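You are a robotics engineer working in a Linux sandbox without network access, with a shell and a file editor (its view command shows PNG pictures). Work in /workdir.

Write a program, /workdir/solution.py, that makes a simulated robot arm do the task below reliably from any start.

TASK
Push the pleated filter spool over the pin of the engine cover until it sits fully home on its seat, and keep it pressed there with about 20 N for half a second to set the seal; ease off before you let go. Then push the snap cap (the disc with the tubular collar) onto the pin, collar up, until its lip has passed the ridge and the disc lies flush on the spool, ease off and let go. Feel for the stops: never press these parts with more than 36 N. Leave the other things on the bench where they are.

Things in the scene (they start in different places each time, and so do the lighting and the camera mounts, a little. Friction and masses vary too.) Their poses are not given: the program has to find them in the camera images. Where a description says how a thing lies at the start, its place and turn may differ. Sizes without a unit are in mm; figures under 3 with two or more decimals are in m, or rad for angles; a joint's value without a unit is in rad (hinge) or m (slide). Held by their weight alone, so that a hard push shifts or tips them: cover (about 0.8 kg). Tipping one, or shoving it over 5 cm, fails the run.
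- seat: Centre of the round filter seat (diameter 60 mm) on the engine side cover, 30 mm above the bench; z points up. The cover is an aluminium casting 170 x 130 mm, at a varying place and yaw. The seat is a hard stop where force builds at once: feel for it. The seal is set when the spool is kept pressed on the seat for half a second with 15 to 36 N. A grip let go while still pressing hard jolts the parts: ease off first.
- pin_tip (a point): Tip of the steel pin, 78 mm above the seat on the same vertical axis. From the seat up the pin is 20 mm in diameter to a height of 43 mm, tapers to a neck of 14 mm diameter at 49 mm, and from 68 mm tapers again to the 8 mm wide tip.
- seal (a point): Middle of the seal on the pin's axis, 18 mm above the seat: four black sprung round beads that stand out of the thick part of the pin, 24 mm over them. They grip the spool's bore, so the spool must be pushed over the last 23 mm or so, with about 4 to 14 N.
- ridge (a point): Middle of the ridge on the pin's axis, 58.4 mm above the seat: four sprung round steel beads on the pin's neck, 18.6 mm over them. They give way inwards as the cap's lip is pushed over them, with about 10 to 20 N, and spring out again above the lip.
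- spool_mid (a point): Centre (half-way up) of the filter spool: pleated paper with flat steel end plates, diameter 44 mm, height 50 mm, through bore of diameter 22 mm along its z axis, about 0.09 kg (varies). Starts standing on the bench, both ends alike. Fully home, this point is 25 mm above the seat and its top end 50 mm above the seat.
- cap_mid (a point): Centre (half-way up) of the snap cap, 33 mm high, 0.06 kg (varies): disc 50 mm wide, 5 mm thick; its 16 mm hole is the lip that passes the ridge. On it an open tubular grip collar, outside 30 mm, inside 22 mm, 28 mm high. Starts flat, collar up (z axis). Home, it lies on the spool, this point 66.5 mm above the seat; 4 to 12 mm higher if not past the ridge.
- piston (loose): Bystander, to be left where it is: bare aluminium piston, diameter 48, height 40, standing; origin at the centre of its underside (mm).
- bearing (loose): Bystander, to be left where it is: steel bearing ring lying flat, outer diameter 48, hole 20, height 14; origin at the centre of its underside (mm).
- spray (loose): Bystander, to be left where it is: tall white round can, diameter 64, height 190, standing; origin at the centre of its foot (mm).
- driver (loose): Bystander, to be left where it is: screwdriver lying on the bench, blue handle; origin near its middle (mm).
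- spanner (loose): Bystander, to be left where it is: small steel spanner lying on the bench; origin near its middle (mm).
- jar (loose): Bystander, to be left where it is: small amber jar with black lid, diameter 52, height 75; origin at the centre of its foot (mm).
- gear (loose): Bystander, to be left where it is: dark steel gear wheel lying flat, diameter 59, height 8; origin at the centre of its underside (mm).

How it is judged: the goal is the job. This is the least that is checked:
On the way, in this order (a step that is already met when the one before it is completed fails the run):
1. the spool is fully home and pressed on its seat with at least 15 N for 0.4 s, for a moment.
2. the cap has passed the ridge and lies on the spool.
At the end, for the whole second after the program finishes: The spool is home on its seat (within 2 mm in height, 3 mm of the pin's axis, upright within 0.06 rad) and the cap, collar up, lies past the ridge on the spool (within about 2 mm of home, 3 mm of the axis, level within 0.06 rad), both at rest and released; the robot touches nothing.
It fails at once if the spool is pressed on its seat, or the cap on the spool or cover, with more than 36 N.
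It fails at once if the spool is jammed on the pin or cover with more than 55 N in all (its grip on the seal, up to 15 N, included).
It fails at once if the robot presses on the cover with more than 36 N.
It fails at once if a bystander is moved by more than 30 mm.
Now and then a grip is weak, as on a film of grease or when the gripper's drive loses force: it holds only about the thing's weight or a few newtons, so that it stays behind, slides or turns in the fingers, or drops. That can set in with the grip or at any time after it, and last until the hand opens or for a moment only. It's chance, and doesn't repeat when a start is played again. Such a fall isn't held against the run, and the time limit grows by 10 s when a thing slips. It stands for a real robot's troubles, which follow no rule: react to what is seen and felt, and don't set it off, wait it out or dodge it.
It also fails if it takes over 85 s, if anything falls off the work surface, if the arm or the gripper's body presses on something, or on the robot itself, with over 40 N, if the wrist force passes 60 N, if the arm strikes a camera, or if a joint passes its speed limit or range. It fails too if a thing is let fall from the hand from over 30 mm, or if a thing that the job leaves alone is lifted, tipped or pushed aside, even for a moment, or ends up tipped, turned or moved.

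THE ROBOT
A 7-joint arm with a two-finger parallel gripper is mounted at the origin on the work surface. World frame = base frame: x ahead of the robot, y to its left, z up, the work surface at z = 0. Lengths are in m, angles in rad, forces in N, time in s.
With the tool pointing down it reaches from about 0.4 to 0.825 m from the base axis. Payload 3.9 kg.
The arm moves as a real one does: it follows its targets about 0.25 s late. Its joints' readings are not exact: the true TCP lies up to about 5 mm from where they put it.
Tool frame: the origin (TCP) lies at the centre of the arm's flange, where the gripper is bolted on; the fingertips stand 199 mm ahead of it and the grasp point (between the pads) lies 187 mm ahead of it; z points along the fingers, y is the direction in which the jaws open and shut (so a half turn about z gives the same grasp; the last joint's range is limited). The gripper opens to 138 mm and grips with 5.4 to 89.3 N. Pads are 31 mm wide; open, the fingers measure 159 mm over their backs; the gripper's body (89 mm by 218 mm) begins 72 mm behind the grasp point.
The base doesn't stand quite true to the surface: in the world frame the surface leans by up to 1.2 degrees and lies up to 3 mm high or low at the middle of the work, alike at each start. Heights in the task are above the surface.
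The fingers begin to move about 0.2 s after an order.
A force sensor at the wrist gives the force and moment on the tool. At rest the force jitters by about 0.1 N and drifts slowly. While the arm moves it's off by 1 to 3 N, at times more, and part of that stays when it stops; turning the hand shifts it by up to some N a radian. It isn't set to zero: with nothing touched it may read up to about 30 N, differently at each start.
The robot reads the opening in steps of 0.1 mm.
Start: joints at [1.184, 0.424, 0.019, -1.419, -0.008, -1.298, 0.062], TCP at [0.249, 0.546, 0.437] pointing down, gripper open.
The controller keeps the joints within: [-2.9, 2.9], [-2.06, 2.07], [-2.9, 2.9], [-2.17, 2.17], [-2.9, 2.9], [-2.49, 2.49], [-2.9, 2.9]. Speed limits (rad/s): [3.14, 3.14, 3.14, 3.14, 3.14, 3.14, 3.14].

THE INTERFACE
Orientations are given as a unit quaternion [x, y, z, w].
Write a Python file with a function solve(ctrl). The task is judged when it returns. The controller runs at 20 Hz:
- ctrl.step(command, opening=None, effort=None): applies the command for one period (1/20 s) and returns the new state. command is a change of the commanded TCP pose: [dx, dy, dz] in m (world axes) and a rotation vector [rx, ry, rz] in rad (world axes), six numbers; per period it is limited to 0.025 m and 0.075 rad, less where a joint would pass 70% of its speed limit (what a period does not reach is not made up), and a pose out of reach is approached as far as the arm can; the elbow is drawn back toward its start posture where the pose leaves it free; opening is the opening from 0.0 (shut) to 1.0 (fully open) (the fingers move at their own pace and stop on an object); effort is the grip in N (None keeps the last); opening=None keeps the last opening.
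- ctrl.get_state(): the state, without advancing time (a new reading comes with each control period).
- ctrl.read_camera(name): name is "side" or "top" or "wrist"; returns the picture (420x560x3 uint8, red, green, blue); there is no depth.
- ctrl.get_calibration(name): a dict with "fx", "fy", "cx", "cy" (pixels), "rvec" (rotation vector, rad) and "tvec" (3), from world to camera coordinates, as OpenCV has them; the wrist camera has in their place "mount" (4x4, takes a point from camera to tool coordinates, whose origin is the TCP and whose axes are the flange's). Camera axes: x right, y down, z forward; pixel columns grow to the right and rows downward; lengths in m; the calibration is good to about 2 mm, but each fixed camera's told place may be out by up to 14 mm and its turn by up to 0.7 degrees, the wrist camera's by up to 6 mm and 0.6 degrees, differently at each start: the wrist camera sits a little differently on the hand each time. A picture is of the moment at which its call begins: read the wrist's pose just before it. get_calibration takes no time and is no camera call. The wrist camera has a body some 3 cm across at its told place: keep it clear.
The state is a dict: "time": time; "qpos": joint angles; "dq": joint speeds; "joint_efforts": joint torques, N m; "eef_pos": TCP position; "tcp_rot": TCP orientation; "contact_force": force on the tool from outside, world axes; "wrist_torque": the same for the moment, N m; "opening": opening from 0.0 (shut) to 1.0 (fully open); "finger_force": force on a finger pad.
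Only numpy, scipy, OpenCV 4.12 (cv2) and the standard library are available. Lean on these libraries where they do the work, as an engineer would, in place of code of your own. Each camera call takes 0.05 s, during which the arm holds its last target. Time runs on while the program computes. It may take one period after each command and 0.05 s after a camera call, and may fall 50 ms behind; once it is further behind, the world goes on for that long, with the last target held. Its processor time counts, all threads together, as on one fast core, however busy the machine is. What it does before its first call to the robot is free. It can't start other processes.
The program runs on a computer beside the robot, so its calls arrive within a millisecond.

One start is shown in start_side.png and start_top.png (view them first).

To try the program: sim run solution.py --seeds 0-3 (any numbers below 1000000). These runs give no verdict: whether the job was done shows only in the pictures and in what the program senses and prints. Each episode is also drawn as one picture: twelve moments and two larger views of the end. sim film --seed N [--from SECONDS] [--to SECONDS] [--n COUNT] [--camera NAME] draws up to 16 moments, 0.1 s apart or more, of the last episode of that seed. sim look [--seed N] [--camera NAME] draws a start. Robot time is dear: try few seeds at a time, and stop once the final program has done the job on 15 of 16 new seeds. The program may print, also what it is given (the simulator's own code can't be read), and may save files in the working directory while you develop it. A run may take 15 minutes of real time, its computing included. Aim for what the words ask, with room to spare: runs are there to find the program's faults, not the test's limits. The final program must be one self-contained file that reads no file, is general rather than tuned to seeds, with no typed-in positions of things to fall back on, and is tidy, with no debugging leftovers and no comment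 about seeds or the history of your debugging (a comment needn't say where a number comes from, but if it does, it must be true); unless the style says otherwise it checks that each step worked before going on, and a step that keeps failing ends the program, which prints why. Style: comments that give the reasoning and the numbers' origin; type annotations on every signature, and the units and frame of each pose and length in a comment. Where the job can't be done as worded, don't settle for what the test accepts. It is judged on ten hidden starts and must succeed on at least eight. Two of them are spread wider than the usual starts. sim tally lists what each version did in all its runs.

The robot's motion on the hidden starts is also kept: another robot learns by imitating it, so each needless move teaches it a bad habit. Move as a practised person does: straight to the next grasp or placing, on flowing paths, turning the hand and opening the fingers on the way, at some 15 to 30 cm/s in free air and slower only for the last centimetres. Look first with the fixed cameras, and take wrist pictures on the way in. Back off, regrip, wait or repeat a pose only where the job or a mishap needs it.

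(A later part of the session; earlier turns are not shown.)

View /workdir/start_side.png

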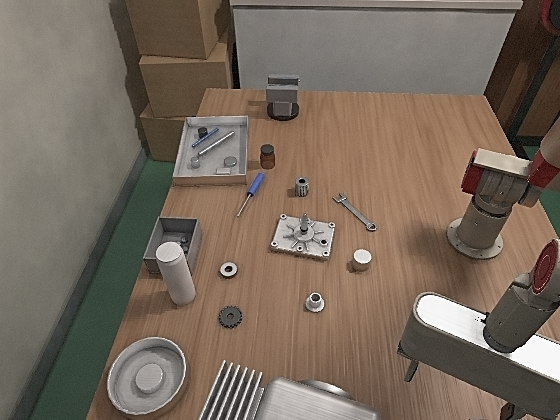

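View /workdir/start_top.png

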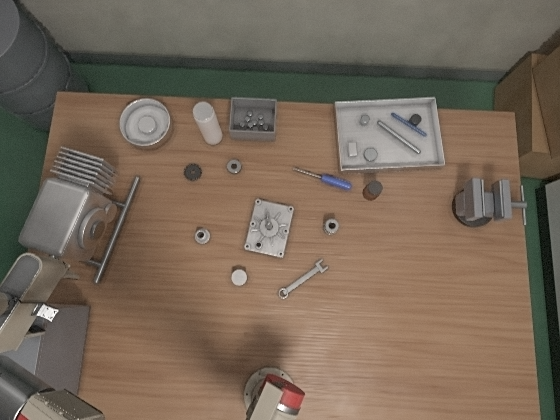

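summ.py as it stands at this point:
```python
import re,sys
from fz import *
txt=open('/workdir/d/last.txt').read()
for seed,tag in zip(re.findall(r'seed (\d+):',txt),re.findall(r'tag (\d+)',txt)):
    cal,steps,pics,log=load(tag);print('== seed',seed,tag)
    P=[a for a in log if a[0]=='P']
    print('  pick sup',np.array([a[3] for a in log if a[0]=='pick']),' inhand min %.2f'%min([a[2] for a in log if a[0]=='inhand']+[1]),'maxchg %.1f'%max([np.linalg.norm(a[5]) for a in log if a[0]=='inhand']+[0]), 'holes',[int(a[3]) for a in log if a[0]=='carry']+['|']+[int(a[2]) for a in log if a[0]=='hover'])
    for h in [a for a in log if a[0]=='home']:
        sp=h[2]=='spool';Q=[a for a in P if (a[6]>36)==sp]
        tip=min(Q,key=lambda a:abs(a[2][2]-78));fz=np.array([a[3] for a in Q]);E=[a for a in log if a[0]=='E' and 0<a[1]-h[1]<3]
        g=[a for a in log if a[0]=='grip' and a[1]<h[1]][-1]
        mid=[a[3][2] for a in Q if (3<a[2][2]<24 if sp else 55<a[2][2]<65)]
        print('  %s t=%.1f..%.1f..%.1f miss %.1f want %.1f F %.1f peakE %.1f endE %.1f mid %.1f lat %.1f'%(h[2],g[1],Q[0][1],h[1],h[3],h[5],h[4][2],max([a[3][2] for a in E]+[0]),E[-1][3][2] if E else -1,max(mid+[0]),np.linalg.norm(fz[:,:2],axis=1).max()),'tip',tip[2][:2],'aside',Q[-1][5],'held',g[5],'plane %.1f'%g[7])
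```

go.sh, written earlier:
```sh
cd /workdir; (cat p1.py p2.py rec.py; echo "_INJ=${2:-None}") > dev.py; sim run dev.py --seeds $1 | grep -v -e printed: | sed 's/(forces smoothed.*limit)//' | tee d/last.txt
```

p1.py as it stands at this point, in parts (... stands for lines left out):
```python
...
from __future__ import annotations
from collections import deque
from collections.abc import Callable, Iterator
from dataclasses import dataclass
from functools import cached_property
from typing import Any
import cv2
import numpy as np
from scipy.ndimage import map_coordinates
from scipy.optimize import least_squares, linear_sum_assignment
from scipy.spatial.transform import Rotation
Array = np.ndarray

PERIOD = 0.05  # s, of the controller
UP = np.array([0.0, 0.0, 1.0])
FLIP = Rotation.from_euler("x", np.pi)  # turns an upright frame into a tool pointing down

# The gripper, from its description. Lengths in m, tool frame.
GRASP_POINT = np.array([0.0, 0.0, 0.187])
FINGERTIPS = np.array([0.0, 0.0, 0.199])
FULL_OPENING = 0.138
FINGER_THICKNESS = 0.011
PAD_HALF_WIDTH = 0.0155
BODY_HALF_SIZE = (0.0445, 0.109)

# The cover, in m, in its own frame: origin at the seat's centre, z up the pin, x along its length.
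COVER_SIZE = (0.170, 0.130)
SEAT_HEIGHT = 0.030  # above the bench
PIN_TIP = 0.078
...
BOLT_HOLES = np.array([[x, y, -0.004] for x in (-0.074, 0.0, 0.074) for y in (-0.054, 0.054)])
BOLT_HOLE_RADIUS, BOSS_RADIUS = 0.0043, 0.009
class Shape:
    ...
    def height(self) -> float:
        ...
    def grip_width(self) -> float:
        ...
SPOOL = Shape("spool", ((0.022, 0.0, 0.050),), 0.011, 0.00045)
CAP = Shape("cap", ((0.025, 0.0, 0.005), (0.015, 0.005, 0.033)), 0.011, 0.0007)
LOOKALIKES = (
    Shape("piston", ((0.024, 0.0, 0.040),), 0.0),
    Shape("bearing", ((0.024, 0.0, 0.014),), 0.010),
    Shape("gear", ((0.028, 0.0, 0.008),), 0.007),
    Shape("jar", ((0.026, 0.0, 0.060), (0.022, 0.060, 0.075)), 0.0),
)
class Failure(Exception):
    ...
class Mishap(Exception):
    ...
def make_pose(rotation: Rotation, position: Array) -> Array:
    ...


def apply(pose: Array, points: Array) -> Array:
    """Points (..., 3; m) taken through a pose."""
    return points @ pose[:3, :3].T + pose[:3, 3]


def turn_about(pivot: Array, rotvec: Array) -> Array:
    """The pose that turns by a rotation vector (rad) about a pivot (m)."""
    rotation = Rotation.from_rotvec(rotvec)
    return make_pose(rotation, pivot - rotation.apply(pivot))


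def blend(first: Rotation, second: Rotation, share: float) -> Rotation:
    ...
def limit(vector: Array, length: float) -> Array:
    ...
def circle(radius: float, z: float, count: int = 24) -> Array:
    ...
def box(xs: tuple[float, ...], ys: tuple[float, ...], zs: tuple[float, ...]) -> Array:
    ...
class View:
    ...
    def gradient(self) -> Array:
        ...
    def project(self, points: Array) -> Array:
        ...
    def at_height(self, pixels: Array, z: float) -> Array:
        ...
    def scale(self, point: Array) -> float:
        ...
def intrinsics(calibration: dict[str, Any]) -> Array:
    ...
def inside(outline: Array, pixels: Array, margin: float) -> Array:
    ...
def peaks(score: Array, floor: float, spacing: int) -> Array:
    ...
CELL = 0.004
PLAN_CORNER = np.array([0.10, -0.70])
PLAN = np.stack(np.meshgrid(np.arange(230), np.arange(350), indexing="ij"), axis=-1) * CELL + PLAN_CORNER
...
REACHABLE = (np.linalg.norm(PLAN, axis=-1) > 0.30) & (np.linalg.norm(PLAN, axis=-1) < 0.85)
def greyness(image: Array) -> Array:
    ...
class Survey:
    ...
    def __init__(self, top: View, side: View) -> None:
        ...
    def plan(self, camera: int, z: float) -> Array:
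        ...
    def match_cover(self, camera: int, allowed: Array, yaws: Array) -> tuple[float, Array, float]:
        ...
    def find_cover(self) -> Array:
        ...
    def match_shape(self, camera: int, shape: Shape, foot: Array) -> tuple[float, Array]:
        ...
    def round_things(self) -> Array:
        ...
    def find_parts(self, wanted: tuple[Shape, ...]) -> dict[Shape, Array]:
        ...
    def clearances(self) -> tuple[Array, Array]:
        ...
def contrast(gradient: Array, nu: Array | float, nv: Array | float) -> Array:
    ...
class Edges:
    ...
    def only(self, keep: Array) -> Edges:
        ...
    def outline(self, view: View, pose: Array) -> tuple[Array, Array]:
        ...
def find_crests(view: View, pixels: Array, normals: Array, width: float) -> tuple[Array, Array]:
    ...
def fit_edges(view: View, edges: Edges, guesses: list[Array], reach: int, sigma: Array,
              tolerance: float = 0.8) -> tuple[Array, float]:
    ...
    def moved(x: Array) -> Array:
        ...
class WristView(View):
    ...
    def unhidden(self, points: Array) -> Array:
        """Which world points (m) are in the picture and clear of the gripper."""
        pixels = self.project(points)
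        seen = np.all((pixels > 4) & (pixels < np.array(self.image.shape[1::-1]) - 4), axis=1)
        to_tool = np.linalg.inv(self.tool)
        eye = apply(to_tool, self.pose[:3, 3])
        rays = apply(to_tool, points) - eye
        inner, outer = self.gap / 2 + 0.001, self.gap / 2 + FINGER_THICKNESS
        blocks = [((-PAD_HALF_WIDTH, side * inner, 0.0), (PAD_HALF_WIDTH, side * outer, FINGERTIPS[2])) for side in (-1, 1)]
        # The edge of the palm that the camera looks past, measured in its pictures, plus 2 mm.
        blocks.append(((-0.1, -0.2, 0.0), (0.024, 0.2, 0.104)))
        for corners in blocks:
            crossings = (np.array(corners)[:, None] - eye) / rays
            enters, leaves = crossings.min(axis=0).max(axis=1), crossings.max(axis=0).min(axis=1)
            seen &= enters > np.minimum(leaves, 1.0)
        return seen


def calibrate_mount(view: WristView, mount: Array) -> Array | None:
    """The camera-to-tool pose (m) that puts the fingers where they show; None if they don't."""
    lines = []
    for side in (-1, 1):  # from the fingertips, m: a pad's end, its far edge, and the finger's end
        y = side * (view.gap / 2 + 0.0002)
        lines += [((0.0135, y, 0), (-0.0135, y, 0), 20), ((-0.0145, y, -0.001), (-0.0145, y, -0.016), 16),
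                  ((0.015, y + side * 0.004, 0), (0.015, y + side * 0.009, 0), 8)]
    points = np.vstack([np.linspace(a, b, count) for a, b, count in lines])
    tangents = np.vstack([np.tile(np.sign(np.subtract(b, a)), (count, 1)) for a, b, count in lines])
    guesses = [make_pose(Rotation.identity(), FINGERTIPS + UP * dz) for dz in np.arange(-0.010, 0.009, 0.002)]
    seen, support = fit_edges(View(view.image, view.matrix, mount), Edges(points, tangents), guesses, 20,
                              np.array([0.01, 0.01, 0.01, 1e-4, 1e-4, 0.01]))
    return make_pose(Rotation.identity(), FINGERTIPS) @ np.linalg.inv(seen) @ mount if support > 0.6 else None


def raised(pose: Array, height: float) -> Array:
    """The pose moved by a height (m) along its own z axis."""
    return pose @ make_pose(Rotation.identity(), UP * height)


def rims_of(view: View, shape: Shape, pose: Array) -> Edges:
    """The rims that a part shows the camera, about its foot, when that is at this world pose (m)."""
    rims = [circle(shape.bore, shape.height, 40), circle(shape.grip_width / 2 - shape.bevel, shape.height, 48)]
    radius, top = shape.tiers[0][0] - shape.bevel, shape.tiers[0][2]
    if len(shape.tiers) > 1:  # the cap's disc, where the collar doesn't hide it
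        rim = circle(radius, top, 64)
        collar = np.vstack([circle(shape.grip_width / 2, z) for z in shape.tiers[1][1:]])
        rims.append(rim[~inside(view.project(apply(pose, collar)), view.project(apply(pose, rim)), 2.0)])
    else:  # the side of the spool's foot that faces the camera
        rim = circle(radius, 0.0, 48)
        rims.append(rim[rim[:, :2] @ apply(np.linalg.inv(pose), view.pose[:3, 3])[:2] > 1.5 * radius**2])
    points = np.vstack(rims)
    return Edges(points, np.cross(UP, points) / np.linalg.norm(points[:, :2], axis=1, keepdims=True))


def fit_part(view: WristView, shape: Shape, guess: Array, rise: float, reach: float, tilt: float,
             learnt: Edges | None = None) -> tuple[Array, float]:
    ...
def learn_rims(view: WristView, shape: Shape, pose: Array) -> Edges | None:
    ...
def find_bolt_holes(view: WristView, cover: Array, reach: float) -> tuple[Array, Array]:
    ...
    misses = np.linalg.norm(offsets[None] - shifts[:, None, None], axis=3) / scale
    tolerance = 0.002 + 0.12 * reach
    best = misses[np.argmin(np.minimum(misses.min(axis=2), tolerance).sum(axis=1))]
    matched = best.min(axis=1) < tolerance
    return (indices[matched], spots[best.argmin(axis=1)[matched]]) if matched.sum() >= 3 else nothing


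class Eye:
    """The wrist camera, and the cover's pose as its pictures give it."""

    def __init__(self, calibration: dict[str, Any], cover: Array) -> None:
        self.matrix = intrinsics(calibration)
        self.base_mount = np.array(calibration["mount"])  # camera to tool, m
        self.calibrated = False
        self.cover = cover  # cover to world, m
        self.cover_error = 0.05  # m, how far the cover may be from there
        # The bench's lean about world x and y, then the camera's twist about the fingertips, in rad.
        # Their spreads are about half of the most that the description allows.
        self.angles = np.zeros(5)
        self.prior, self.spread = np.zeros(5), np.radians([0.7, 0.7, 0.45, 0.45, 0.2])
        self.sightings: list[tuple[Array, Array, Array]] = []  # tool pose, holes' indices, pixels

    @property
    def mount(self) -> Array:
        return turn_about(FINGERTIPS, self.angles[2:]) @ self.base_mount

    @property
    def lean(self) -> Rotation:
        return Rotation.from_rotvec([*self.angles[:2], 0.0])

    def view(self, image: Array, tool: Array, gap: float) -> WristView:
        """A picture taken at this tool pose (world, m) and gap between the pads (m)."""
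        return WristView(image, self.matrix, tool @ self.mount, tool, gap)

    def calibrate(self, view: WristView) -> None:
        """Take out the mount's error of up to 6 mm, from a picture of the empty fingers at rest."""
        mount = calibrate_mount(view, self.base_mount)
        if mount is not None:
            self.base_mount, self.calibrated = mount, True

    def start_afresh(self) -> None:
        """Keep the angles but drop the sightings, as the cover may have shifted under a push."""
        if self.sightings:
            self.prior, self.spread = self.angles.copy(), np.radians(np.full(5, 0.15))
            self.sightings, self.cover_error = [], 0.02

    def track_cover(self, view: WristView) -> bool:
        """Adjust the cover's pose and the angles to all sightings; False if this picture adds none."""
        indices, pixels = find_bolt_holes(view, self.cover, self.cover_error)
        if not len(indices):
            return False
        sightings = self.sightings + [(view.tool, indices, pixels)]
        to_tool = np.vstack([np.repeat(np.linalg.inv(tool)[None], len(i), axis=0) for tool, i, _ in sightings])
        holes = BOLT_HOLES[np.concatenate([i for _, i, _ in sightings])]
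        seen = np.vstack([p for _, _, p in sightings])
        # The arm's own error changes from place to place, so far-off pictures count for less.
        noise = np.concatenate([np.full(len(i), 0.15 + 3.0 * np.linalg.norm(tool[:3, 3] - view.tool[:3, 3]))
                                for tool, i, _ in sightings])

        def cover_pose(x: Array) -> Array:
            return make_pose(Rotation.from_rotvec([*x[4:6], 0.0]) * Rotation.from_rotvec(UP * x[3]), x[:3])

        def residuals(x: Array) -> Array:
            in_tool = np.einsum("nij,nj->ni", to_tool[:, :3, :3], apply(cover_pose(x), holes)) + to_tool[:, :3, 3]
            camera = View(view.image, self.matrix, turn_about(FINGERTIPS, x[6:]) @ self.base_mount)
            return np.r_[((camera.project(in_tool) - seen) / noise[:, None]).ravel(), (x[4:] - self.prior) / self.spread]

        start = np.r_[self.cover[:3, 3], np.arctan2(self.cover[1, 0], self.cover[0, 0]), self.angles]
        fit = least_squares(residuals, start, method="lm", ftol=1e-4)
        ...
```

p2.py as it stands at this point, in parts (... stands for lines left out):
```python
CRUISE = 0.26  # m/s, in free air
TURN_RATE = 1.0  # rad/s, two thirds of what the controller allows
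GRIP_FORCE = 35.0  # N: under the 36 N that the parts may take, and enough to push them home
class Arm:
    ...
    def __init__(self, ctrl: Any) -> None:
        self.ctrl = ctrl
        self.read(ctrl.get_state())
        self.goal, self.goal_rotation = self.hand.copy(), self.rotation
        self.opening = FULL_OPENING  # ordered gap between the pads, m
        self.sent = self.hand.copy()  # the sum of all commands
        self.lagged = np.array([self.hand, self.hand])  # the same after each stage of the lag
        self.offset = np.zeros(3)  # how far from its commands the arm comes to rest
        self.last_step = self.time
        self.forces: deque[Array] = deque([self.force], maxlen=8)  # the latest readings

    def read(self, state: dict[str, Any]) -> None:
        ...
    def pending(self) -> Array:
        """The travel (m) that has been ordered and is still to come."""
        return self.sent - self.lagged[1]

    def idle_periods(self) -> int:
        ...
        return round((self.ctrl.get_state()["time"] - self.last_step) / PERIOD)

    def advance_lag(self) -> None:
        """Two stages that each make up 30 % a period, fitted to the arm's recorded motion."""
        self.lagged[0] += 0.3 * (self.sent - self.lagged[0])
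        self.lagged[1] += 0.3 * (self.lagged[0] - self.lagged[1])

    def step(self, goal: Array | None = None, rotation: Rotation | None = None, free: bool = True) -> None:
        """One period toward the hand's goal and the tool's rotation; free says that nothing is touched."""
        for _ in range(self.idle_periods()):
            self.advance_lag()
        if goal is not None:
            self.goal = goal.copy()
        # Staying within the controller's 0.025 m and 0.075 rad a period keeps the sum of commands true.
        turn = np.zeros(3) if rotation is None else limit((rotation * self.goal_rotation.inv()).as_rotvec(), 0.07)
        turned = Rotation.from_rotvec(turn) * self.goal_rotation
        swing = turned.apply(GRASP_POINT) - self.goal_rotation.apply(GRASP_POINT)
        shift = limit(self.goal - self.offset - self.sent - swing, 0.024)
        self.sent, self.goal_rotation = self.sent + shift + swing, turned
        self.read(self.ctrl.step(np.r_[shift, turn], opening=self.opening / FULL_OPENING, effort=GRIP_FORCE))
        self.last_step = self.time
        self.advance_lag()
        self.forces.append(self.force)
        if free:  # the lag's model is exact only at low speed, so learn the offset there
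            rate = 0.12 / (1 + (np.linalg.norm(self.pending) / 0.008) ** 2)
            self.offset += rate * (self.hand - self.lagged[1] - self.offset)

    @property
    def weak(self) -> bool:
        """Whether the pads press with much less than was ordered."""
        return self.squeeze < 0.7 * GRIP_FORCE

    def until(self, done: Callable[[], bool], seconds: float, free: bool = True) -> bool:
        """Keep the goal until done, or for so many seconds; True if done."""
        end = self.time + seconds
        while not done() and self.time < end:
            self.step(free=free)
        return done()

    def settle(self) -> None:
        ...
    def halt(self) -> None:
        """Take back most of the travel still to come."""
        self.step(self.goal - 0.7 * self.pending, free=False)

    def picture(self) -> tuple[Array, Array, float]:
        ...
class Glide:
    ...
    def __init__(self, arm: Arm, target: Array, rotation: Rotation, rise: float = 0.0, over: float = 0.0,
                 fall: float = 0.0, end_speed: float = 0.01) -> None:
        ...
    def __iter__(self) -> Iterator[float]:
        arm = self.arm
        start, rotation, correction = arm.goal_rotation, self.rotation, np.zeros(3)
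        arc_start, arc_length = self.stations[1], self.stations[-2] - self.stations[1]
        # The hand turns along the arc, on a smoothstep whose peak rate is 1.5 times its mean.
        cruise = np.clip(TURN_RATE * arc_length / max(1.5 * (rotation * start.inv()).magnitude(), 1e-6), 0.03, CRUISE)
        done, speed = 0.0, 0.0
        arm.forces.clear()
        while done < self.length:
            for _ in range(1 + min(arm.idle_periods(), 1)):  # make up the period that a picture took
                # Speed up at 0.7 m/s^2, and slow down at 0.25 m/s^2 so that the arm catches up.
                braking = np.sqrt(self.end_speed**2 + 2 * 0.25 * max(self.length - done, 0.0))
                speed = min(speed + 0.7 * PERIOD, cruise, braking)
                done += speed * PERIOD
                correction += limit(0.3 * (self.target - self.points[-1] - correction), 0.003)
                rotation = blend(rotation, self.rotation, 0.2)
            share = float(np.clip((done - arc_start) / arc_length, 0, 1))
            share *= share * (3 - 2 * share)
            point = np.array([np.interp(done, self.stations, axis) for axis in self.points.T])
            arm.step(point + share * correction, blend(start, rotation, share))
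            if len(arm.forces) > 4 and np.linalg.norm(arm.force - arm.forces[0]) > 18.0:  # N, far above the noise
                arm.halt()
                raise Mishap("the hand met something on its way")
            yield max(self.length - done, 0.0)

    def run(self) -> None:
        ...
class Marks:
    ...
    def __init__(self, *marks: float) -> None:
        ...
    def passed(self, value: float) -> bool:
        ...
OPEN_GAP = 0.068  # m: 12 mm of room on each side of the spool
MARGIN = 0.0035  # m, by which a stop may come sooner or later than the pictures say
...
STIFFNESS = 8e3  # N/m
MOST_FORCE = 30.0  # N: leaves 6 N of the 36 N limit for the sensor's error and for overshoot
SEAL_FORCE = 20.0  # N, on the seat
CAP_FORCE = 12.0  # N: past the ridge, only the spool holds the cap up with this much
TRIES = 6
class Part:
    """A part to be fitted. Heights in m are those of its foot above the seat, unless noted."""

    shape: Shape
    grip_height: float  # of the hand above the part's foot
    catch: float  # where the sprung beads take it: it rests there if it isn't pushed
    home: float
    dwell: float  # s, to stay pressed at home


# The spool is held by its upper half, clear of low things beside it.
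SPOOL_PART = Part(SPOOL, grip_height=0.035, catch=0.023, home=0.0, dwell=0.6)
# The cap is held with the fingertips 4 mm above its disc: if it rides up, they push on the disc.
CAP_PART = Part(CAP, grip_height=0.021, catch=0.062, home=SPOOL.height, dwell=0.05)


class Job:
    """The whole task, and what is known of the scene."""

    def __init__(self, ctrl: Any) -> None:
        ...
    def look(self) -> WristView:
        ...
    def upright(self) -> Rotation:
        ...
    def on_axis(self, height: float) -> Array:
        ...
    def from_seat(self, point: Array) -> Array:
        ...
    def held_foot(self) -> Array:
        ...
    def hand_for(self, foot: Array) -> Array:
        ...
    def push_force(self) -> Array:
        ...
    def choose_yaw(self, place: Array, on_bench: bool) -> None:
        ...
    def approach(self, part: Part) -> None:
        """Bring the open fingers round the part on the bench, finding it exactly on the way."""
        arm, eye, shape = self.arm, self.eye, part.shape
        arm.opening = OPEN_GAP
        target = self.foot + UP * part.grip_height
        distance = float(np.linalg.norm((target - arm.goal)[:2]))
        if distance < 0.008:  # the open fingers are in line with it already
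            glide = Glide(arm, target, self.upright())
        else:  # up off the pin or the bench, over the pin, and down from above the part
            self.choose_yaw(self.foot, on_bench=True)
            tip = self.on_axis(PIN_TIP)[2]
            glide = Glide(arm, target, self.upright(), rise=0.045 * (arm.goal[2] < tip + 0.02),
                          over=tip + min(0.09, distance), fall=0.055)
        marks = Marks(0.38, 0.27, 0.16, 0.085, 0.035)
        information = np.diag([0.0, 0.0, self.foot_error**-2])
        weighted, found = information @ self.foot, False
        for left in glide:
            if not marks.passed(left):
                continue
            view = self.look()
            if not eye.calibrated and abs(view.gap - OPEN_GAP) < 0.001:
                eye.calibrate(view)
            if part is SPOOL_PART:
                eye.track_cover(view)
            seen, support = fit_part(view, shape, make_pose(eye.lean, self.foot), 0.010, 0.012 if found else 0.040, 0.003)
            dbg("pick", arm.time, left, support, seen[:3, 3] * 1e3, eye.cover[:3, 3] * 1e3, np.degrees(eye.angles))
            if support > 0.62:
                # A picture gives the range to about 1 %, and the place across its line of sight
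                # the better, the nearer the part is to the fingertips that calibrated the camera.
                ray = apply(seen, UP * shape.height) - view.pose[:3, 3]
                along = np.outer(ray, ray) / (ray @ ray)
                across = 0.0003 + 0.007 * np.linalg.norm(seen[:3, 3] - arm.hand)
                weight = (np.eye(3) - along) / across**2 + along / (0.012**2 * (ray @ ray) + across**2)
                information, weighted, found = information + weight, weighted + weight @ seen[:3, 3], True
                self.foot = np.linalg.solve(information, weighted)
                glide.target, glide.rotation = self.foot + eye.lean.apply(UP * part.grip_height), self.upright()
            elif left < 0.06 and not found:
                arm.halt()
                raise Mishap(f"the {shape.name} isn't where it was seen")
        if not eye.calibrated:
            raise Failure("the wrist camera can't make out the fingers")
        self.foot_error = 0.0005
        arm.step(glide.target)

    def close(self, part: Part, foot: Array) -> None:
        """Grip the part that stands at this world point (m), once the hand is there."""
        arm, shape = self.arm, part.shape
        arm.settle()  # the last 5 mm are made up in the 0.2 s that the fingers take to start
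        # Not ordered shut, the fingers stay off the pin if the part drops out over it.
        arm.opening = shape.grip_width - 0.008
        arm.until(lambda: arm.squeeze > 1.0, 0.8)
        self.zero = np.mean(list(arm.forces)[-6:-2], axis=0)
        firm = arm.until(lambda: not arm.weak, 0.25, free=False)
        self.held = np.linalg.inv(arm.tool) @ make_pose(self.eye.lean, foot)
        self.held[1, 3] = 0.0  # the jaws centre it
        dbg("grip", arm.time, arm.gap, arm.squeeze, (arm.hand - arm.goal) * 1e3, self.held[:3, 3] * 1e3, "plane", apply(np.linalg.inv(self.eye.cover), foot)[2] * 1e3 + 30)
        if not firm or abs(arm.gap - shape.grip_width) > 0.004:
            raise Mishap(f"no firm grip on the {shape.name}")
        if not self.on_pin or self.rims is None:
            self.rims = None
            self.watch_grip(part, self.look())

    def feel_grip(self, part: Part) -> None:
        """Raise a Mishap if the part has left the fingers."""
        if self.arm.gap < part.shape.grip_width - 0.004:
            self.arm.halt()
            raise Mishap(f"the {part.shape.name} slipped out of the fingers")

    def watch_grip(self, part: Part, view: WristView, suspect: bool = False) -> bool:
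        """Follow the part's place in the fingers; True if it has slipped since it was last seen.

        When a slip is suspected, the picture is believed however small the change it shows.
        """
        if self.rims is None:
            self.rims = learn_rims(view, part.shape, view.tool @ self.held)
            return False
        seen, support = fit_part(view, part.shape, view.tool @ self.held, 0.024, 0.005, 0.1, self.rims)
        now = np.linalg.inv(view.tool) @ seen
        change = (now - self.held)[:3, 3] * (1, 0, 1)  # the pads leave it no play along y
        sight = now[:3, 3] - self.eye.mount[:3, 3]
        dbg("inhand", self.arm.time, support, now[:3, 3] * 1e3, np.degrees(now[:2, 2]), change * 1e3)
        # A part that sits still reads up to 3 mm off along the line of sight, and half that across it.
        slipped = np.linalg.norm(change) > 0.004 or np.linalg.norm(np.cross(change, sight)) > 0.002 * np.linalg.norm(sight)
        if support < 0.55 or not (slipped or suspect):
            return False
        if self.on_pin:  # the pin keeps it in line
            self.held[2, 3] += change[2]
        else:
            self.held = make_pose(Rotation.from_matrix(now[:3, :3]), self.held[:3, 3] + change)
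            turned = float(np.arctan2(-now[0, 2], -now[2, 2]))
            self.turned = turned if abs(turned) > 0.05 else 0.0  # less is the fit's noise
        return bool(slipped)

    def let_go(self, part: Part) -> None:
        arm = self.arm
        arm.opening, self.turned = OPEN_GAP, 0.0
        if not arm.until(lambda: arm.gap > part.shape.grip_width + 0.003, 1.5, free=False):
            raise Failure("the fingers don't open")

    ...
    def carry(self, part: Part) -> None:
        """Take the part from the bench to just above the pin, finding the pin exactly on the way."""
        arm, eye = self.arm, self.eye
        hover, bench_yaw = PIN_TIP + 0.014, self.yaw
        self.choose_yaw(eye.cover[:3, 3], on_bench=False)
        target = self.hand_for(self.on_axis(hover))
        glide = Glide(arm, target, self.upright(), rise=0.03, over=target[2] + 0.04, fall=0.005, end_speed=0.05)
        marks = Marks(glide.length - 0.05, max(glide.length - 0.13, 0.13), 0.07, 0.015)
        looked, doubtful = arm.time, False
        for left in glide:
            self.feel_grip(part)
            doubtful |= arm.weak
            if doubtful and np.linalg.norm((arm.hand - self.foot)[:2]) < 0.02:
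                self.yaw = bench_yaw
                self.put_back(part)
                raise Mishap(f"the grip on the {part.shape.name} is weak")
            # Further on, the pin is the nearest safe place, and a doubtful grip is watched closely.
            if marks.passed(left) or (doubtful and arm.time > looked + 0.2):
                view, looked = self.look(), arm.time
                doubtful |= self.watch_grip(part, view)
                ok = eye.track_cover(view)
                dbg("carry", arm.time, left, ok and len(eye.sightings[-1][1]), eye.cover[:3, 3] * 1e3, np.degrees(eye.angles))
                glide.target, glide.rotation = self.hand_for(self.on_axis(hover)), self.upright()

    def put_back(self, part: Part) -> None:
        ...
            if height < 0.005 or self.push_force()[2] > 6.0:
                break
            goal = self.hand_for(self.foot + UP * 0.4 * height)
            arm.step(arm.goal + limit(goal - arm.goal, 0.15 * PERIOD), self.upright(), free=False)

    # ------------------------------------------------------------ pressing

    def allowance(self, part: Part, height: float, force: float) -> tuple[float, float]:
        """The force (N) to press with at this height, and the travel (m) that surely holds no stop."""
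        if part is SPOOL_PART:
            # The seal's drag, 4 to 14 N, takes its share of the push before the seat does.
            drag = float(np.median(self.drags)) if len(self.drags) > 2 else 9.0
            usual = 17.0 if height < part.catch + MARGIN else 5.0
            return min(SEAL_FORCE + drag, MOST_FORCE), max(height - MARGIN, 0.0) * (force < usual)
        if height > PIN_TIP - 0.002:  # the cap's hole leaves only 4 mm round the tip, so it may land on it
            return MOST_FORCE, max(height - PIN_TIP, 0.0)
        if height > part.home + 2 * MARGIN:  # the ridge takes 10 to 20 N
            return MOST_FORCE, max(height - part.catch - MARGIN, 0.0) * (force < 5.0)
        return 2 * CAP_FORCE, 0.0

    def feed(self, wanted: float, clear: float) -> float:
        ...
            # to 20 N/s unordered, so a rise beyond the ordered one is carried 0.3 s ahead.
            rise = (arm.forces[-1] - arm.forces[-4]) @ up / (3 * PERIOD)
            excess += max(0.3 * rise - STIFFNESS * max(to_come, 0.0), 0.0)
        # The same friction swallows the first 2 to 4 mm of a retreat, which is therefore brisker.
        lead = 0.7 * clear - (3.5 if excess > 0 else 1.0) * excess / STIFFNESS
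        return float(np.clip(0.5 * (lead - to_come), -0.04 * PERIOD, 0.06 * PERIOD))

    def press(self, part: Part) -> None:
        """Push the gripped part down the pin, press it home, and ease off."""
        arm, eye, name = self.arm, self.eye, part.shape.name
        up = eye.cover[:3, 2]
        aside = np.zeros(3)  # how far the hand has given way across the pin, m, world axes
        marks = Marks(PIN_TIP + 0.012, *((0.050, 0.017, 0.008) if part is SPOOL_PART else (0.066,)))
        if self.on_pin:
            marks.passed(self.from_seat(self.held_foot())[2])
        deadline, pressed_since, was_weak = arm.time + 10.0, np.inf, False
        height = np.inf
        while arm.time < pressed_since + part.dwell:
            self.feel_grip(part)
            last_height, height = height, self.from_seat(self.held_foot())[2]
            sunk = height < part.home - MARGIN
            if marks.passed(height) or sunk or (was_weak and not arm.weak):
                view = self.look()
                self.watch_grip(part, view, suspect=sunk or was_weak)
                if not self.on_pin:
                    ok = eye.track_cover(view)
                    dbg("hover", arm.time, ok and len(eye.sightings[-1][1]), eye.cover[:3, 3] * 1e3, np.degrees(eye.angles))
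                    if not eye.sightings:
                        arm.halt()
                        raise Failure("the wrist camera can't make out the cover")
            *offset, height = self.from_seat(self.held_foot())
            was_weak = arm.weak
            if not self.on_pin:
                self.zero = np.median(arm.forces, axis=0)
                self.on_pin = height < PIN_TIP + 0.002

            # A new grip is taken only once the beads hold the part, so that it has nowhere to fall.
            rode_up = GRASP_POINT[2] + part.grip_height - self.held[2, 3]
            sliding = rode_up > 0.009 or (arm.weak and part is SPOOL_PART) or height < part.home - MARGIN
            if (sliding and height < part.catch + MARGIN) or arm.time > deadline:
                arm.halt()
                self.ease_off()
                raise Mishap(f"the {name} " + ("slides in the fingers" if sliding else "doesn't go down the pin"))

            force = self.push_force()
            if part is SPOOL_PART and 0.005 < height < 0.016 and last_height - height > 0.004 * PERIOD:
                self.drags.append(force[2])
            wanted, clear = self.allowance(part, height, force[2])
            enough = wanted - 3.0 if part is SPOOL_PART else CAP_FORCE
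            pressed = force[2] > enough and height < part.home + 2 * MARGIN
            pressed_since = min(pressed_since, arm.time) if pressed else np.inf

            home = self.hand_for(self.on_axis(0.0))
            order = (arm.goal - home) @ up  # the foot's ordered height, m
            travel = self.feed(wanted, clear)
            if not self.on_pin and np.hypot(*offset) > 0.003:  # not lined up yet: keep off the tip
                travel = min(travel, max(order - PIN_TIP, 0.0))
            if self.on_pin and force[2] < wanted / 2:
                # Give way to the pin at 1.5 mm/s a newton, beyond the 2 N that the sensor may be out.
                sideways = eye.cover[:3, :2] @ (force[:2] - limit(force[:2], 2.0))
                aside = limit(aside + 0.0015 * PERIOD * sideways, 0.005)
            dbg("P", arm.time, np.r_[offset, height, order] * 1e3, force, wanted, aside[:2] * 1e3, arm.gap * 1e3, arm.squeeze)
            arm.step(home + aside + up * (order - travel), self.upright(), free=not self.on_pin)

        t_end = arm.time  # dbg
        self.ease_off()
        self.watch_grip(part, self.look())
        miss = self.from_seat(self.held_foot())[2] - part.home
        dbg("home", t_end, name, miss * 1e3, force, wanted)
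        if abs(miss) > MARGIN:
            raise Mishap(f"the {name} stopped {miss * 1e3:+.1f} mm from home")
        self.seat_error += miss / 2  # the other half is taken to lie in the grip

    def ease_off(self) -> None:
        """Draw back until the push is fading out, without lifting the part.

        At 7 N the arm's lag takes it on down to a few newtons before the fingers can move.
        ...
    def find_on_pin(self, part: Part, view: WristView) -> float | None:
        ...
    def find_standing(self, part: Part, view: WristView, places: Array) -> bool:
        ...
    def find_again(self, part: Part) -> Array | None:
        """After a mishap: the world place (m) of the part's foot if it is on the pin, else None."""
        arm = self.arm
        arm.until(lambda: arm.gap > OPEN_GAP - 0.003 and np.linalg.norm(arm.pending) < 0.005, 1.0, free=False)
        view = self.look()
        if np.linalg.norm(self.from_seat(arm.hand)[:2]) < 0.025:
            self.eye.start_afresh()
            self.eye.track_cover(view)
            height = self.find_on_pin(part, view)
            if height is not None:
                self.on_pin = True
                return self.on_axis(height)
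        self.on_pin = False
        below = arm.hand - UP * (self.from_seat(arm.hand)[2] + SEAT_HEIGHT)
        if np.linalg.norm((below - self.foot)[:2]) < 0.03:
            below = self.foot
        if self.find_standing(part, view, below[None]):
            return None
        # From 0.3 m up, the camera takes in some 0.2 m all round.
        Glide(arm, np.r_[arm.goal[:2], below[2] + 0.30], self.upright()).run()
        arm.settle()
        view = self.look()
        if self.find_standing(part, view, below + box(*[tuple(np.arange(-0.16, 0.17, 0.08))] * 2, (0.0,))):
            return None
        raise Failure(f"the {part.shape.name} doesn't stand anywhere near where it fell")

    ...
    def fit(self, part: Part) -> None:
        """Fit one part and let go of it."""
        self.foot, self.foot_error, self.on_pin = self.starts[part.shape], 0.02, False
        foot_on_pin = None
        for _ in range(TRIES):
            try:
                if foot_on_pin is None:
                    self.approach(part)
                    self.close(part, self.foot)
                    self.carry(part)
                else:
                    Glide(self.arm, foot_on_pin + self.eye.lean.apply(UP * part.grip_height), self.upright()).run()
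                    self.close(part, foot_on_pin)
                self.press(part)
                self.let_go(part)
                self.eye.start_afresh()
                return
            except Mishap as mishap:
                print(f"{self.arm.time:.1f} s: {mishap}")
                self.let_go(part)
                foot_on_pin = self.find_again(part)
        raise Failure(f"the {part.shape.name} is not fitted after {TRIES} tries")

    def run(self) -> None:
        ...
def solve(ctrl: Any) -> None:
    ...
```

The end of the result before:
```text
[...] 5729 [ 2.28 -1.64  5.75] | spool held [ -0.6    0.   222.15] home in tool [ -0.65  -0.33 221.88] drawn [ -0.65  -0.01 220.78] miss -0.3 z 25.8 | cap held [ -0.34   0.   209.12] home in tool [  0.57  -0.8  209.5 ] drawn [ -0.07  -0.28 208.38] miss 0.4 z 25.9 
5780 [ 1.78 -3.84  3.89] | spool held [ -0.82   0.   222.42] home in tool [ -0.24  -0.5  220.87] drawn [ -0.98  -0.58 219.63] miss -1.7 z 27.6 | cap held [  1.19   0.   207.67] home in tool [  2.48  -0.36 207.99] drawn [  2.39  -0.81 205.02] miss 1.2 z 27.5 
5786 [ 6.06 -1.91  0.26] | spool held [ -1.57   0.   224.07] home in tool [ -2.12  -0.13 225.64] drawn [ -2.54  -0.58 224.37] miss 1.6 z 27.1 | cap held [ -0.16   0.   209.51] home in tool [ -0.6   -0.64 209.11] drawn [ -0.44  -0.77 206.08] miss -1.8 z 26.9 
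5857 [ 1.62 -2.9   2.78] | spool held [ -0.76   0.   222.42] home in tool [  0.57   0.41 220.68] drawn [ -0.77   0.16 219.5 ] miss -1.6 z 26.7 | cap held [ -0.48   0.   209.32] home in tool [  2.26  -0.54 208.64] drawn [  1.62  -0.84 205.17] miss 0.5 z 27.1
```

```bash
cd /workdir; cat >> t9.py <<'E'
print()
truth={'5491':(220.9,208.4),'5560':(227.5,),'5588':(218.1,208.2),'5598':(220.2,210.15),'5633':(220.9,211.5),'5644':(220.2,208.7),'5645':(222.4,208),'5710':(223.2,209.3),'5729':(221.9,209.5),'5780':(220.9,208),'5857':(220.7,208.6),'5534':(None,208.1),'5786':(None,209.1)}
for tag,tr in truth.items():
  cal,steps,pics,log=load(tag);print(tag,end=' ')
  for name,t in zip(('spool','cap'),tr):
    if t is None: print(' '*45,end='');continue
    h=[a for a in log if a[0]=='home' and a[2]==name][0];g=[a for a in log if a[0]=='grip' and a[1]<h[1]][-1]
    s=[x[2] for x in steps if x[2]['time']<=g[1]+.01][-1];tool=make_pose(Rotation.from_quat(s['tcp_rot']),s['eef_pos'])
    pk=[a for a in log if a[0]=='pick' and a[1]<g[1] and a[2]>.02][-3:]
    print('|',name,np.array([apply(np.linalg.inv(tool),a[4]/1e3)[2]*1e3-t for a in pk]),'fused %.1f'%(g[5][2]-t),end='  ')
  print()
E
python3 t9.py | tail -13
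```

```text
5491 | spool [ 0.73 -0.13 -0.89] fused 0.4  | cap [-1.24 -0.51 -0.72] fused -1.2  
5560 | spool [-2.29 -2.1  -1.18] fused -5.0  
5588 | spool [3.03 1.21 1.31] fused 2.1  | cap [-7.76 -0.18  0.72] fused 0.3  
5598 | spool [ 1.67 -0.51 -2.02] fused 0.8  | cap [ 0.98  1.98 -1.84] fused -0.5  
5633 | spool [-1.87 -1.67 -2.01] fused -0.9  | cap [-1.94 -1.79 -1.08] fused -1.7  
5644 | spool [-0.52 -1.6  -0.92] fused -0.5  | cap [3.12 4.08 0.92] fused 0.7  
5645 | spool [ 2.27  0.27 -0.66] fused -0.3  | cap [ 0.81 -0.17 -0.45] fused -0.4  
5710 | spool [0.06 0.26 0.06] fused -0.7  | cap [-1.69 -0.67 -0.58] fused -0.9  
5729 | spool [ 0.42 -0.02 -0.69] fused 0.2  | cap [ 1.58 -0.48 -0.32] fused -0.4  
5780 | spool [ 8.16  0.34 -1.06] fused 1.5  | cap [ 3.49  1.03 -0.79] fused -0.3  
5857 | spool [ 5.76  2.05 -0.77] fused 1.7  | cap [ 6.85  0.1  -1.01] fused 0.7  
5534                                              | cap [0.36 2.76 3.46] fused 1.0  
5786                                              | cap [1.38 0.65 0.09] fused 0.4
```

```bash
cd /workdir; python3 - <<'E'
def rep(a,b):
    global s
    assert s.count(a)>=1,a
    s=s.replace(a,b)
def between(a,b,new):
    global s
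    i=s.index(a);j=s.index(b,i) if b else len(s);s=s[:i]+new+s[j:]
s=open('p1.py').read()
between("def turn_about","def blend","")
rep("FINGERTIPS = np.array([0.0, 0.0, 0.199])\n","FINGERTIPS = 0.199\n")
rep("FINGERTIPS[2]","FINGERTIPS")
rep("(0.024, 0.2, 0.104)","(0.024, 0.2, 0.101)")
between("def calibrate_mount","def raised",'''def calibrate_mount(view: WristView, mount: Array) -> Array | None:
    """The camera-to-tool pose (m) that puts the fingers where they show; None if they don't."""
    # The fingers' outline as measured in wrist pictures, in m. It ends 3 mm short of the fingertips,
    # and each side has the pad's end, the pad's far edge and the finger's end.
    end = UP * (FINGERTIPS - 0.003)
    lines = []
    for side in (-1, 1):
        y = side * (view.gap / 2 + 0.0002) + 0.0004
        lines += [((0.0135, y, 0), (-0.0135, y, 0), 20), ((-0.0145, y, -0.001), (-0.0145, y, -0.016), 16),
                  ((0.015, y + side * 0.004, 0), (0.015, y + side * 0.009, 0), 8)]
    fingers = Edges(np.vstack([np.linspace(a, b, count) for a, b, count in lines]),
                    np.vstack([np.tile(np.sign(np.subtract(b, a)), (count, 1)) for a, b, count in lines]))
    true = make_pose(Rotation.identity(), end)
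    guesses = [raised(true, height) for height in np.arange(-0.008, 0.009, 0.002)]
    seen, support = fit_edges(View(view.image, view.matrix, mount), fingers, guesses, 20,
                              np.array([0.01, 0.01, 0.01, 1e-4, 1e-4, 0.01]))
    return true @ np.linalg.inv(seen) @ mount if support > 0.6 else None


''')
i=s.index("def raised");j=s.index("def rims_of");r=s[i:j];s=s[:i]+s[j:];rep("def blend",r+"def blend")
between("class Eye:",None,'''class Eye:
    """The wrist camera, and the cover's pose as its pictures give it."""

    def __init__(self, calibration: dict[str, Any], cover: Array) -> None:
        self.matrix = intrinsics(calibration)
        self.mount = np.array(calibration["mount"])  # camera to tool, m
        self.calibrated = False
        self.cover = cover  # cover to world, m
        self.cover_error = 0.05  # m, how far the cover may be from there
        self.cover_seen = False  # whether a wrist picture has shown it since it was last pushed
        self.lean = Rotation.identity()  # of the bench and the cover, from level
        self.lean_error = np.radians(1.2)

    def view(self, image: Array, tool: Array, gap: float) -> WristView:
        """A picture taken at this tool pose (world, m) and gap between the pads (m)."""
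        return WristView(image, self.matrix, tool @ self.mount, tool, gap)

    def calibrate(self, view: WristView) -> None:
        """Take out the mount's error of up to 6 mm, from a picture of the empty fingers at rest."""
        mount = calibrate_mount(view, self.mount)
        if mount is not None:
            self.mount, self.calibrated = mount, True

    def doubt_cover(self) -> None:
        """Allow for the cover having shifted under a push."""
        self.cover_error, self.cover_seen = max(self.cover_error, 0.02), False

    def track_cover(self, view: WristView) -> bool:
        """Take the cover's pose from its bolt holes; False if this picture doesn't give it.

        The arm's own error changes by a millimetre or so as it moves, so the place is taken from
        the latest picture alone. Only the lean builds on the earlier ones.
        """
        indices, pixels = find_bolt_holes(view, self.cover, self.cover_error)
        if not len(indices):
            return False
        lean = self.lean.as_rotvec()[:2]

        def pose(x: Array) -> Array:
            return make_pose(Rotation.from_rotvec([*x[4:], 0.0]) * Rotation.from_rotvec(UP * x[3]), x[:3])

        def residuals(x: Array) -> Array:  # in standard deviations: a hole's centre is good to 0.15 pixels
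            misses = view.project(apply(pose(x), BOLT_HOLES[indices])) - pixels
            return np.r_[misses.ravel() / 0.15, (x[4:] - lean) / self.lean_error]

        fit = least_squares(residuals, np.r_[self.cover[:3, 3], np.arctan2(self.cover[1, 0], self.cover[0, 0]), lean],
                            method="lm", ftol=1e-4)
        # A bad fit, or a height that the last one rules out, means a spot was taken for the wrong hole.
        if np.abs(fit.fun).max() > 4.0 or abs(fit.x[2] - self.cover[2, 3]) > 0.4 * self.cover_error:
            return False
        self.cover, self.cover_error, self.cover_seen = pose(fit.x), 0.012, True
        self.lean = Rotation.from_rotvec([*fit.x[4:], 0.0])
        if len(indices) > 3:
            self.lean_error = np.radians(0.25)
        return True
''')
open('p1.py','w').write(s)

s=open('p2.py').read()
rep("eye.start_afresh()","eye.doubt_cover()")
rep("ok and len(eye.sightings[-1][1])","ok");rep("np.degrees(eye.angles)","eye.lean.as_rotvec(degrees=True)")
rep("if not eye.sightings:","if not eye.cover_seen:")
rep(", free=False)",")");rep(", free=not self.on_pin)",")");rep(", free: bool = True","");rep("self.step(free=free)","self.step()")
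rep("; free says that nothing is touched.",".")
rep("        if free:  # the lag's model is exact only at low speed, so learn the offset there","        if self.running_free:  # the lag's model is exact only at low speed, so learn the offset there")
rep("        self.last_step = self.time\n        self.forces: ","        self.running_free = False  # neither contact nor the joints' sticking holds the arm back\n        self.last_step = self.time\n        self.forces: ")
rep('''still to come."""
        self.step(''','''still to come."""
        self.running_free = False
        self.step(''')
rep("        arm.forces.clear()\n","        arm.forces.clear()\n        arm.running_free = self.length > 0.05  # on a short move the joints stick for much of the way\n")
rep("        self.zero = np.mean(list(arm.forces)[-6:-2], axis=0)\n","        self.zero, arm.running_free = np.mean(list(arm.forces)[-6:-2], axis=0), False\n")
between("        information = np.diag","        for left in glide","        bench = np.diag([0.0, 0.0, self.foot_error**-2]), self.foot.copy()\n        sightings: deque[tuple[Array, Array]] = deque(maxlen=2)  # the two nearest: information and foot\n")
rep("0.010, 0.012 if found else 0.040, 0.003)","0.010, 0.020 if sightings else 0.040, 0.003)")
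between("                information, weighted, found","                glide.target, glide.rotation = self.foot",'''                sightings.append((weight, seen[:3, 3]))
                clues = [bench, *sightings]
                self.foot = np.linalg.solve(sum(w for w, _ in clues), sum(w @ foot for w, foot in clues))
''')
rep("left < 0.06 and not found","left < 0.06 and not sightings")
between("    def watch_grip","    def let_go",'''    def watch_grip(self, part: Part, view: WristView) -> bool:
        """Follow the part's place in the fingers; True if it has slipped since it was last seen."""
        if self.rims is None:
            self.rims = learn_rims(view, part.shape, view.tool @ self.held)
            return False
        seen, support = fit_part(view, part.shape, view.tool @ self.held, 0.024, 0.005, 0.1, self.rims)
        now = np.linalg.inv(view.tool) @ seen
        turned = float(np.arctan2(-now[0, 2], -now[2, 2]))
        # Weight and push both make it slide along the fingers. The picture tells that to 0.4 mm
        # across its line of sight, but a change of light puts the range out by some 2.5 mm.
        top = UP * part.shape.height
        change, sight = apply(now, top) - apply(self.held, top), apply(now, top) - self.eye.mount[:3, 3]
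        along = np.outer(sight, sight) / (sight @ sight)
        weight = ((np.eye(3) - along) / 0.0004**2 + along / 0.0025**2)[2]
        slide = weight @ (change * (1, 0, 1)) / weight[2]  # the pads leave it no play along y
        dbg("inhand", self.arm.time, support, now[:3, 3] * 1e3, np.degrees(now[:2, 2]), np.array([slide * 1e3]))
        if support < 0.5:
            return False
        if not self.on_pin and abs(turned - self.turned) > 0.08:  # rad, twice the fit's noise
            self.held, self.turned = now, turned
            self.held[1, 3] = 0.0
            return True
        if abs(slide) > 0.003:
            self.held[2, 3] += slide
        return bool(abs(slide) > 0.003)

''')
between("    def allowance","    def feed",'''    def allowance(self, part: Part, height: float, force: float, snapped: bool) -> tuple[float, float]:
        """The force (N) to press with at this height, and the travel (m) that surely holds no stop."""
        if part is SPOOL_PART:
            # The seal's drag, 4 to 14 N, takes its share of the push before the seat does.
            drag = float(np.median(self.drags)) if len(self.drags) > 2 else 9.0
            usual = 17.0 if height < part.catch + MARGIN else 5.0
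            return min(SEAL_FORCE + drag, MOST_FORCE), max(height - MARGIN, 0.0) * (force < usual)
        if height > PIN_TIP - 0.002:  # the cap's hole leaves only 4 mm round the tip, so it may land on it
            return MOST_FORCE, max(height - PIN_TIP, 0.0)
        if not snapped:  # the ridge takes 10 to 20 N
            return MOST_FORCE, max(height - part.catch - MARGIN, 0.0) * (force < 5.0)
        return 2 * CAP_FORCE, 0.0  # aiming beyond the force that ends the push keeps the last millimetres brisk

''')
between("    def press(","            home = self.hand_for",'''    def press(self, part: Part) -> None:
        """Push the gripped part down the pin, press it home, and ease off."""
        arm, eye, name = self.arm, self.eye, part.shape.name
        up = eye.cover[:3, 2]
        aside = np.zeros(3)  # how far the hand has given way across the pin, m, world axes
        height = self.from_seat(self.held_foot())[2]
        marks = Marks(PIN_TIP + 0.012, *part.checks)
        if self.on_pin:
            marks.passed(height)
        deadline, pressed_since, slid = arm.time + 10.0, np.inf, False
        peak_force, peak_height = 0.0, height  # the hardest point so far, N and m
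        snapped = self.on_pin and height < part.home + MARGIN  # whether the cap's lip is past the ridge
        while arm.time < pressed_since + part.dwell:
            self.feel_grip(part)
            if marks.passed(height):
                view = self.look()
                slid = self.watch_grip(part, view) and self.on_pin
                if not self.on_pin:
                    ok = eye.track_cover(view)
                    dbg("hover", arm.time, ok, eye.cover[:3, 3] * 1e3, eye.lean.as_rotvec(degrees=True))
                    if not eye.cover_seen:
                        arm.halt()
                        raise Failure("the wrist camera can't make out the cover")
            last_height, (*offset, height) = height, self.from_seat(self.held_foot())
            if not self.on_pin:
                self.zero = np.median(arm.forces, axis=0)
                self.on_pin = height < PIN_TIP + 0.002
            arm.running_free = not self.on_pin
            force = self.push_force()

            # A sliding spool gets a new grip once the seal holds it, so that it has nowhere to fall.
            # A sliding cap needs none: it rides up until the fingertips push on its disc.
            sliding = part is SPOOL_PART and (slid or arm.weak) and height < part.catch + MARGIN
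            sliding |= height < part.home - 2 * MARGIN
            if sliding or arm.time > deadline:
                arm.halt()
                self.ease_off()
                raise Mishap(f"the {name} " + ("slides in the fingers" if sliding else "doesn't go down the pin"))

            if part is SPOOL_PART:
                if 0.006 < height < 0.016 and last_height - height > 0.004 * PERIOD:
                    self.drags.append(force[2])
            elif not snapped:
                # The ridge is hardest 10 mm above home; the lip is past it when that is 7 mm behind.
                if force[2] > peak_force and height < part.catch + 2 * MARGIN:
                    peak_force, peak_height = force[2], height
                snapped = (peak_force > 4.0 and height < peak_height - 0.007) or height < part.home + 0.002
            wanted, clear = self.allowance(part, height, force[2], snapped)
            pressed = force[2] > wanted - 3.0 if part is SPOOL_PART else snapped and force[2] > CAP_FORCE
            pressed_since = min(pressed_since, arm.time) if pressed else np.inf

''')
rep('''        if abs(miss) > MARGIN:
''','''        if abs(miss) > 2 * MARGIN:  # the beads, the only other things that resist, are further off
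''')
rep("    dwell: float  # s, to stay pressed at home\n","    checks: tuple[float, ...]  # where a picture checks the grip\n    dwell: float  # s, to stay pressed at home\n")
rep("home=0.0, dwell","home=0.0, checks=(0.050, 0.017, 0.007, -MARGIN), dwell")
rep("home=SPOOL.height, dwell","home=SPOOL.height, checks=(0.066, 0.050 - MARGIN), dwell")
open('p2.py','w').write(s)
E
rm d/run_*; bash go.sh 10-15 | grep -v drawn; python3 summ.py
```

```text
seed 10: ran (23.95 s, 0.3 s of it while the program computed)
  peaks : {'wrist_N': 27.8, 'joint_speed': 0.34}
    tag 54910989
seed 11: ran (21.78 s, 0.28 s of it while the program computed)
  peaks : {'wrist_N': 25.92, 'joint_speed': 0.18}
    tag 55607936
seed 12: ran (21.61 s, 0.26 s of it while the program computed)
  peaks : {'wrist_N': 25.77, 'joint_speed': 0.18}
    tag 56451802
seed 13: ran (22.04 s, 0.29 s of it while the program computed)
  peaks : {'wrist_N': 27.92, 'joint_speed': 0.18}
    tag 57803445
seed 14: ran (20.34 s, 0.29 s of it while the program computed)
  peaks : {'wrist_N': 26.64, 'joint_speed': 0.22}
    tag 55015345
seed 15: ran (22.37 s, 0.27 s of it while the program computed)
  peaks : {'wrist_N': 26.81, 'joint_speed': 0.16}
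    tag 55710078
6 run
== seed 10 54910989
  pick sup [0.   0.91 0.87 0.85 0.86 0.   0.9  0.87 0.86 0.91]  inhand min 0.50 maxchg 0.5 holes [0, 0, 1, 1, 0, 1, 0, 1, '|', 1, 1]
  spool t=4.7..6.5..10.6 miss -0.1 want 25.7 F 24.4 peakE 23.8 endE 6.8 mid 8.1 lat 7.3 tip [ 0.41 -0.11] aside [-0.07 -0.05] held [ -0.74   0.   222.52] plane -0.3
  cap t=15.1..17.6..20.6 miss 0.8 want 24.0 F 12.1 peakE 14.6 endE 7.0 mid 7.8 lat 3.6 tip [-0.03  0.4 ] aside [-0.55 -0.15] held [ -0.22   0.   207.05] plane -0.0
== seed 11 55607936
  pick sup [0.   0.48 0.63 0.69 0.84 0.   0.56 0.6  0.59 0.86]  inhand min 0.65 maxchg 3.6 holes [0, 0, 1, 1, 1, 1, 0, 0, 1, 1, '|', 1, 1]
  spool t=2.9..4.9..8.3 miss 2.4 want 24.4 F 21.8 peakE 22.7 endE 5.8 mid 6.7 lat 5.6 tip [ 0.45 -1.02] aside [0. 0.] held [ -0.65   0.   222.4 ] plane -6.5
  cap t=12.4..14.8..18.2 miss -2.3 want 24.0 F 12.2 peakE 15.4 endE 6.9 mid 8.2 lat 3.2 tip [ 1.   -1.31] aside [0.28 0.04] held [  0.99   0.   208.14] plane -3.3
== seed 12 56451802
  pick sup [0.95 0.91 0.92 0.94 0.92 0.   0.98 0.94 0.91 0.86]  inhand min 0.60 maxchg 1.3 holes [0, 0, 1, 1, 0, 0, 1, 1, '|', 1, 1]
  spool t=3.7..6.1..10.1 miss -0.0 want 25.0 F 26.2 peakE 26.4 endE 6.7 mid 7.4 lat 6.0 tip [-0.15 -0.85] aside [-0.07 -0.  ] held [ -0.71   0.   222.08] plane -4.9
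  cap t=13.7..15.4..18.5 miss 0.8 want 24.0 F 13.7 peakE 17.5 endE 6.3 mid 7.2 lat 3.7 tip [ 0.59 -1.8 ] aside [-0.81 -0.58] held [  0.76   0.   207.59] plane 1.8
== seed 13 57803445
  pick sup [0.   0.62 0.64 0.93 0.92 0.   0.   0.92 0.97 0.88]  inhand min 0.58 maxchg 0.6 holes [0, 0, 1, 1, 0, 0, 1, 1, '|', 1, 1]
  spool t=3.5..5.2..9.5 miss 0.1 want 26.2 F 24.2 peakE 24.6 endE 6.9 mid 8.6 lat 7.5 tip [ 0.16 -0.04] aside [-0.21  0.04] held [ -0.87   0.   222.39] plane -3.9
  cap t=13.2..15.2..18.6 miss -0.2 want 24.0 F 12.9 peakE 15.3 endE 7.0 mid 8.7 lat 1.8 tip [ 0.01 -0.81] aside [0. 0.] held [  0.25   0.   208.56] plane 1.2
== seed 14 55015345
  pick sup [0.   0.9  0.9  0.9  0.9  0.69 0.74 0.97 0.97 0.91]  inhand min 0.71 maxchg 0.6 holes [0, 0, 1, 1, 0, 0, 0, 1, '|', 1, 1]
  spool t=3.1..5.5..9.2 miss 0.3 want 25.5 F 23.0 peakE 24.6 endE 6.4 mid 8.5 lat 5.2 tip [1.66 0.65] aside [0. 0.] held [ -0.78   0.   222.42] plane -6.1
  cap t=12.4..13.9..17.1 miss 0.2 want 24.0 F 14.5 peakE 16.9 endE 6.8 mid 8.3 lat 4.4 tip [ 0.4  -0.86] aside [-0.43  0.12] held [  0.53   0.   208.06] plane 1.0
== seed 15 55710078
  pick sup [0.37 0.55 0.5  0.56 0.84 0.   0.72 0.69 0.61 0.65]  inhand min 0.62 maxchg 1.8 holes [0, 0, 0, 1, 0, 0, 1, 1, '|', 1, 1]
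  spool t=3.6..5.3..9.1 miss -0.2 want 25.7 F 27.8 peakE 25.3 endE 6.9 mid 8.9 lat 6.1 tip [ 1.59 -1.89] aside [0. 0.] held [ -0.94   0.   222.18] plane -6.2
  cap t=13.1..15.3..18.7 miss -1.5 want 24.0 F 13.7 peakE 15.7 endE 6.4 mid 8.2 lat 2.7 tip [ 0.41 -0.6 ] aside [0. 0.] held [  0.29   0.   208.69] plane -0.3
```

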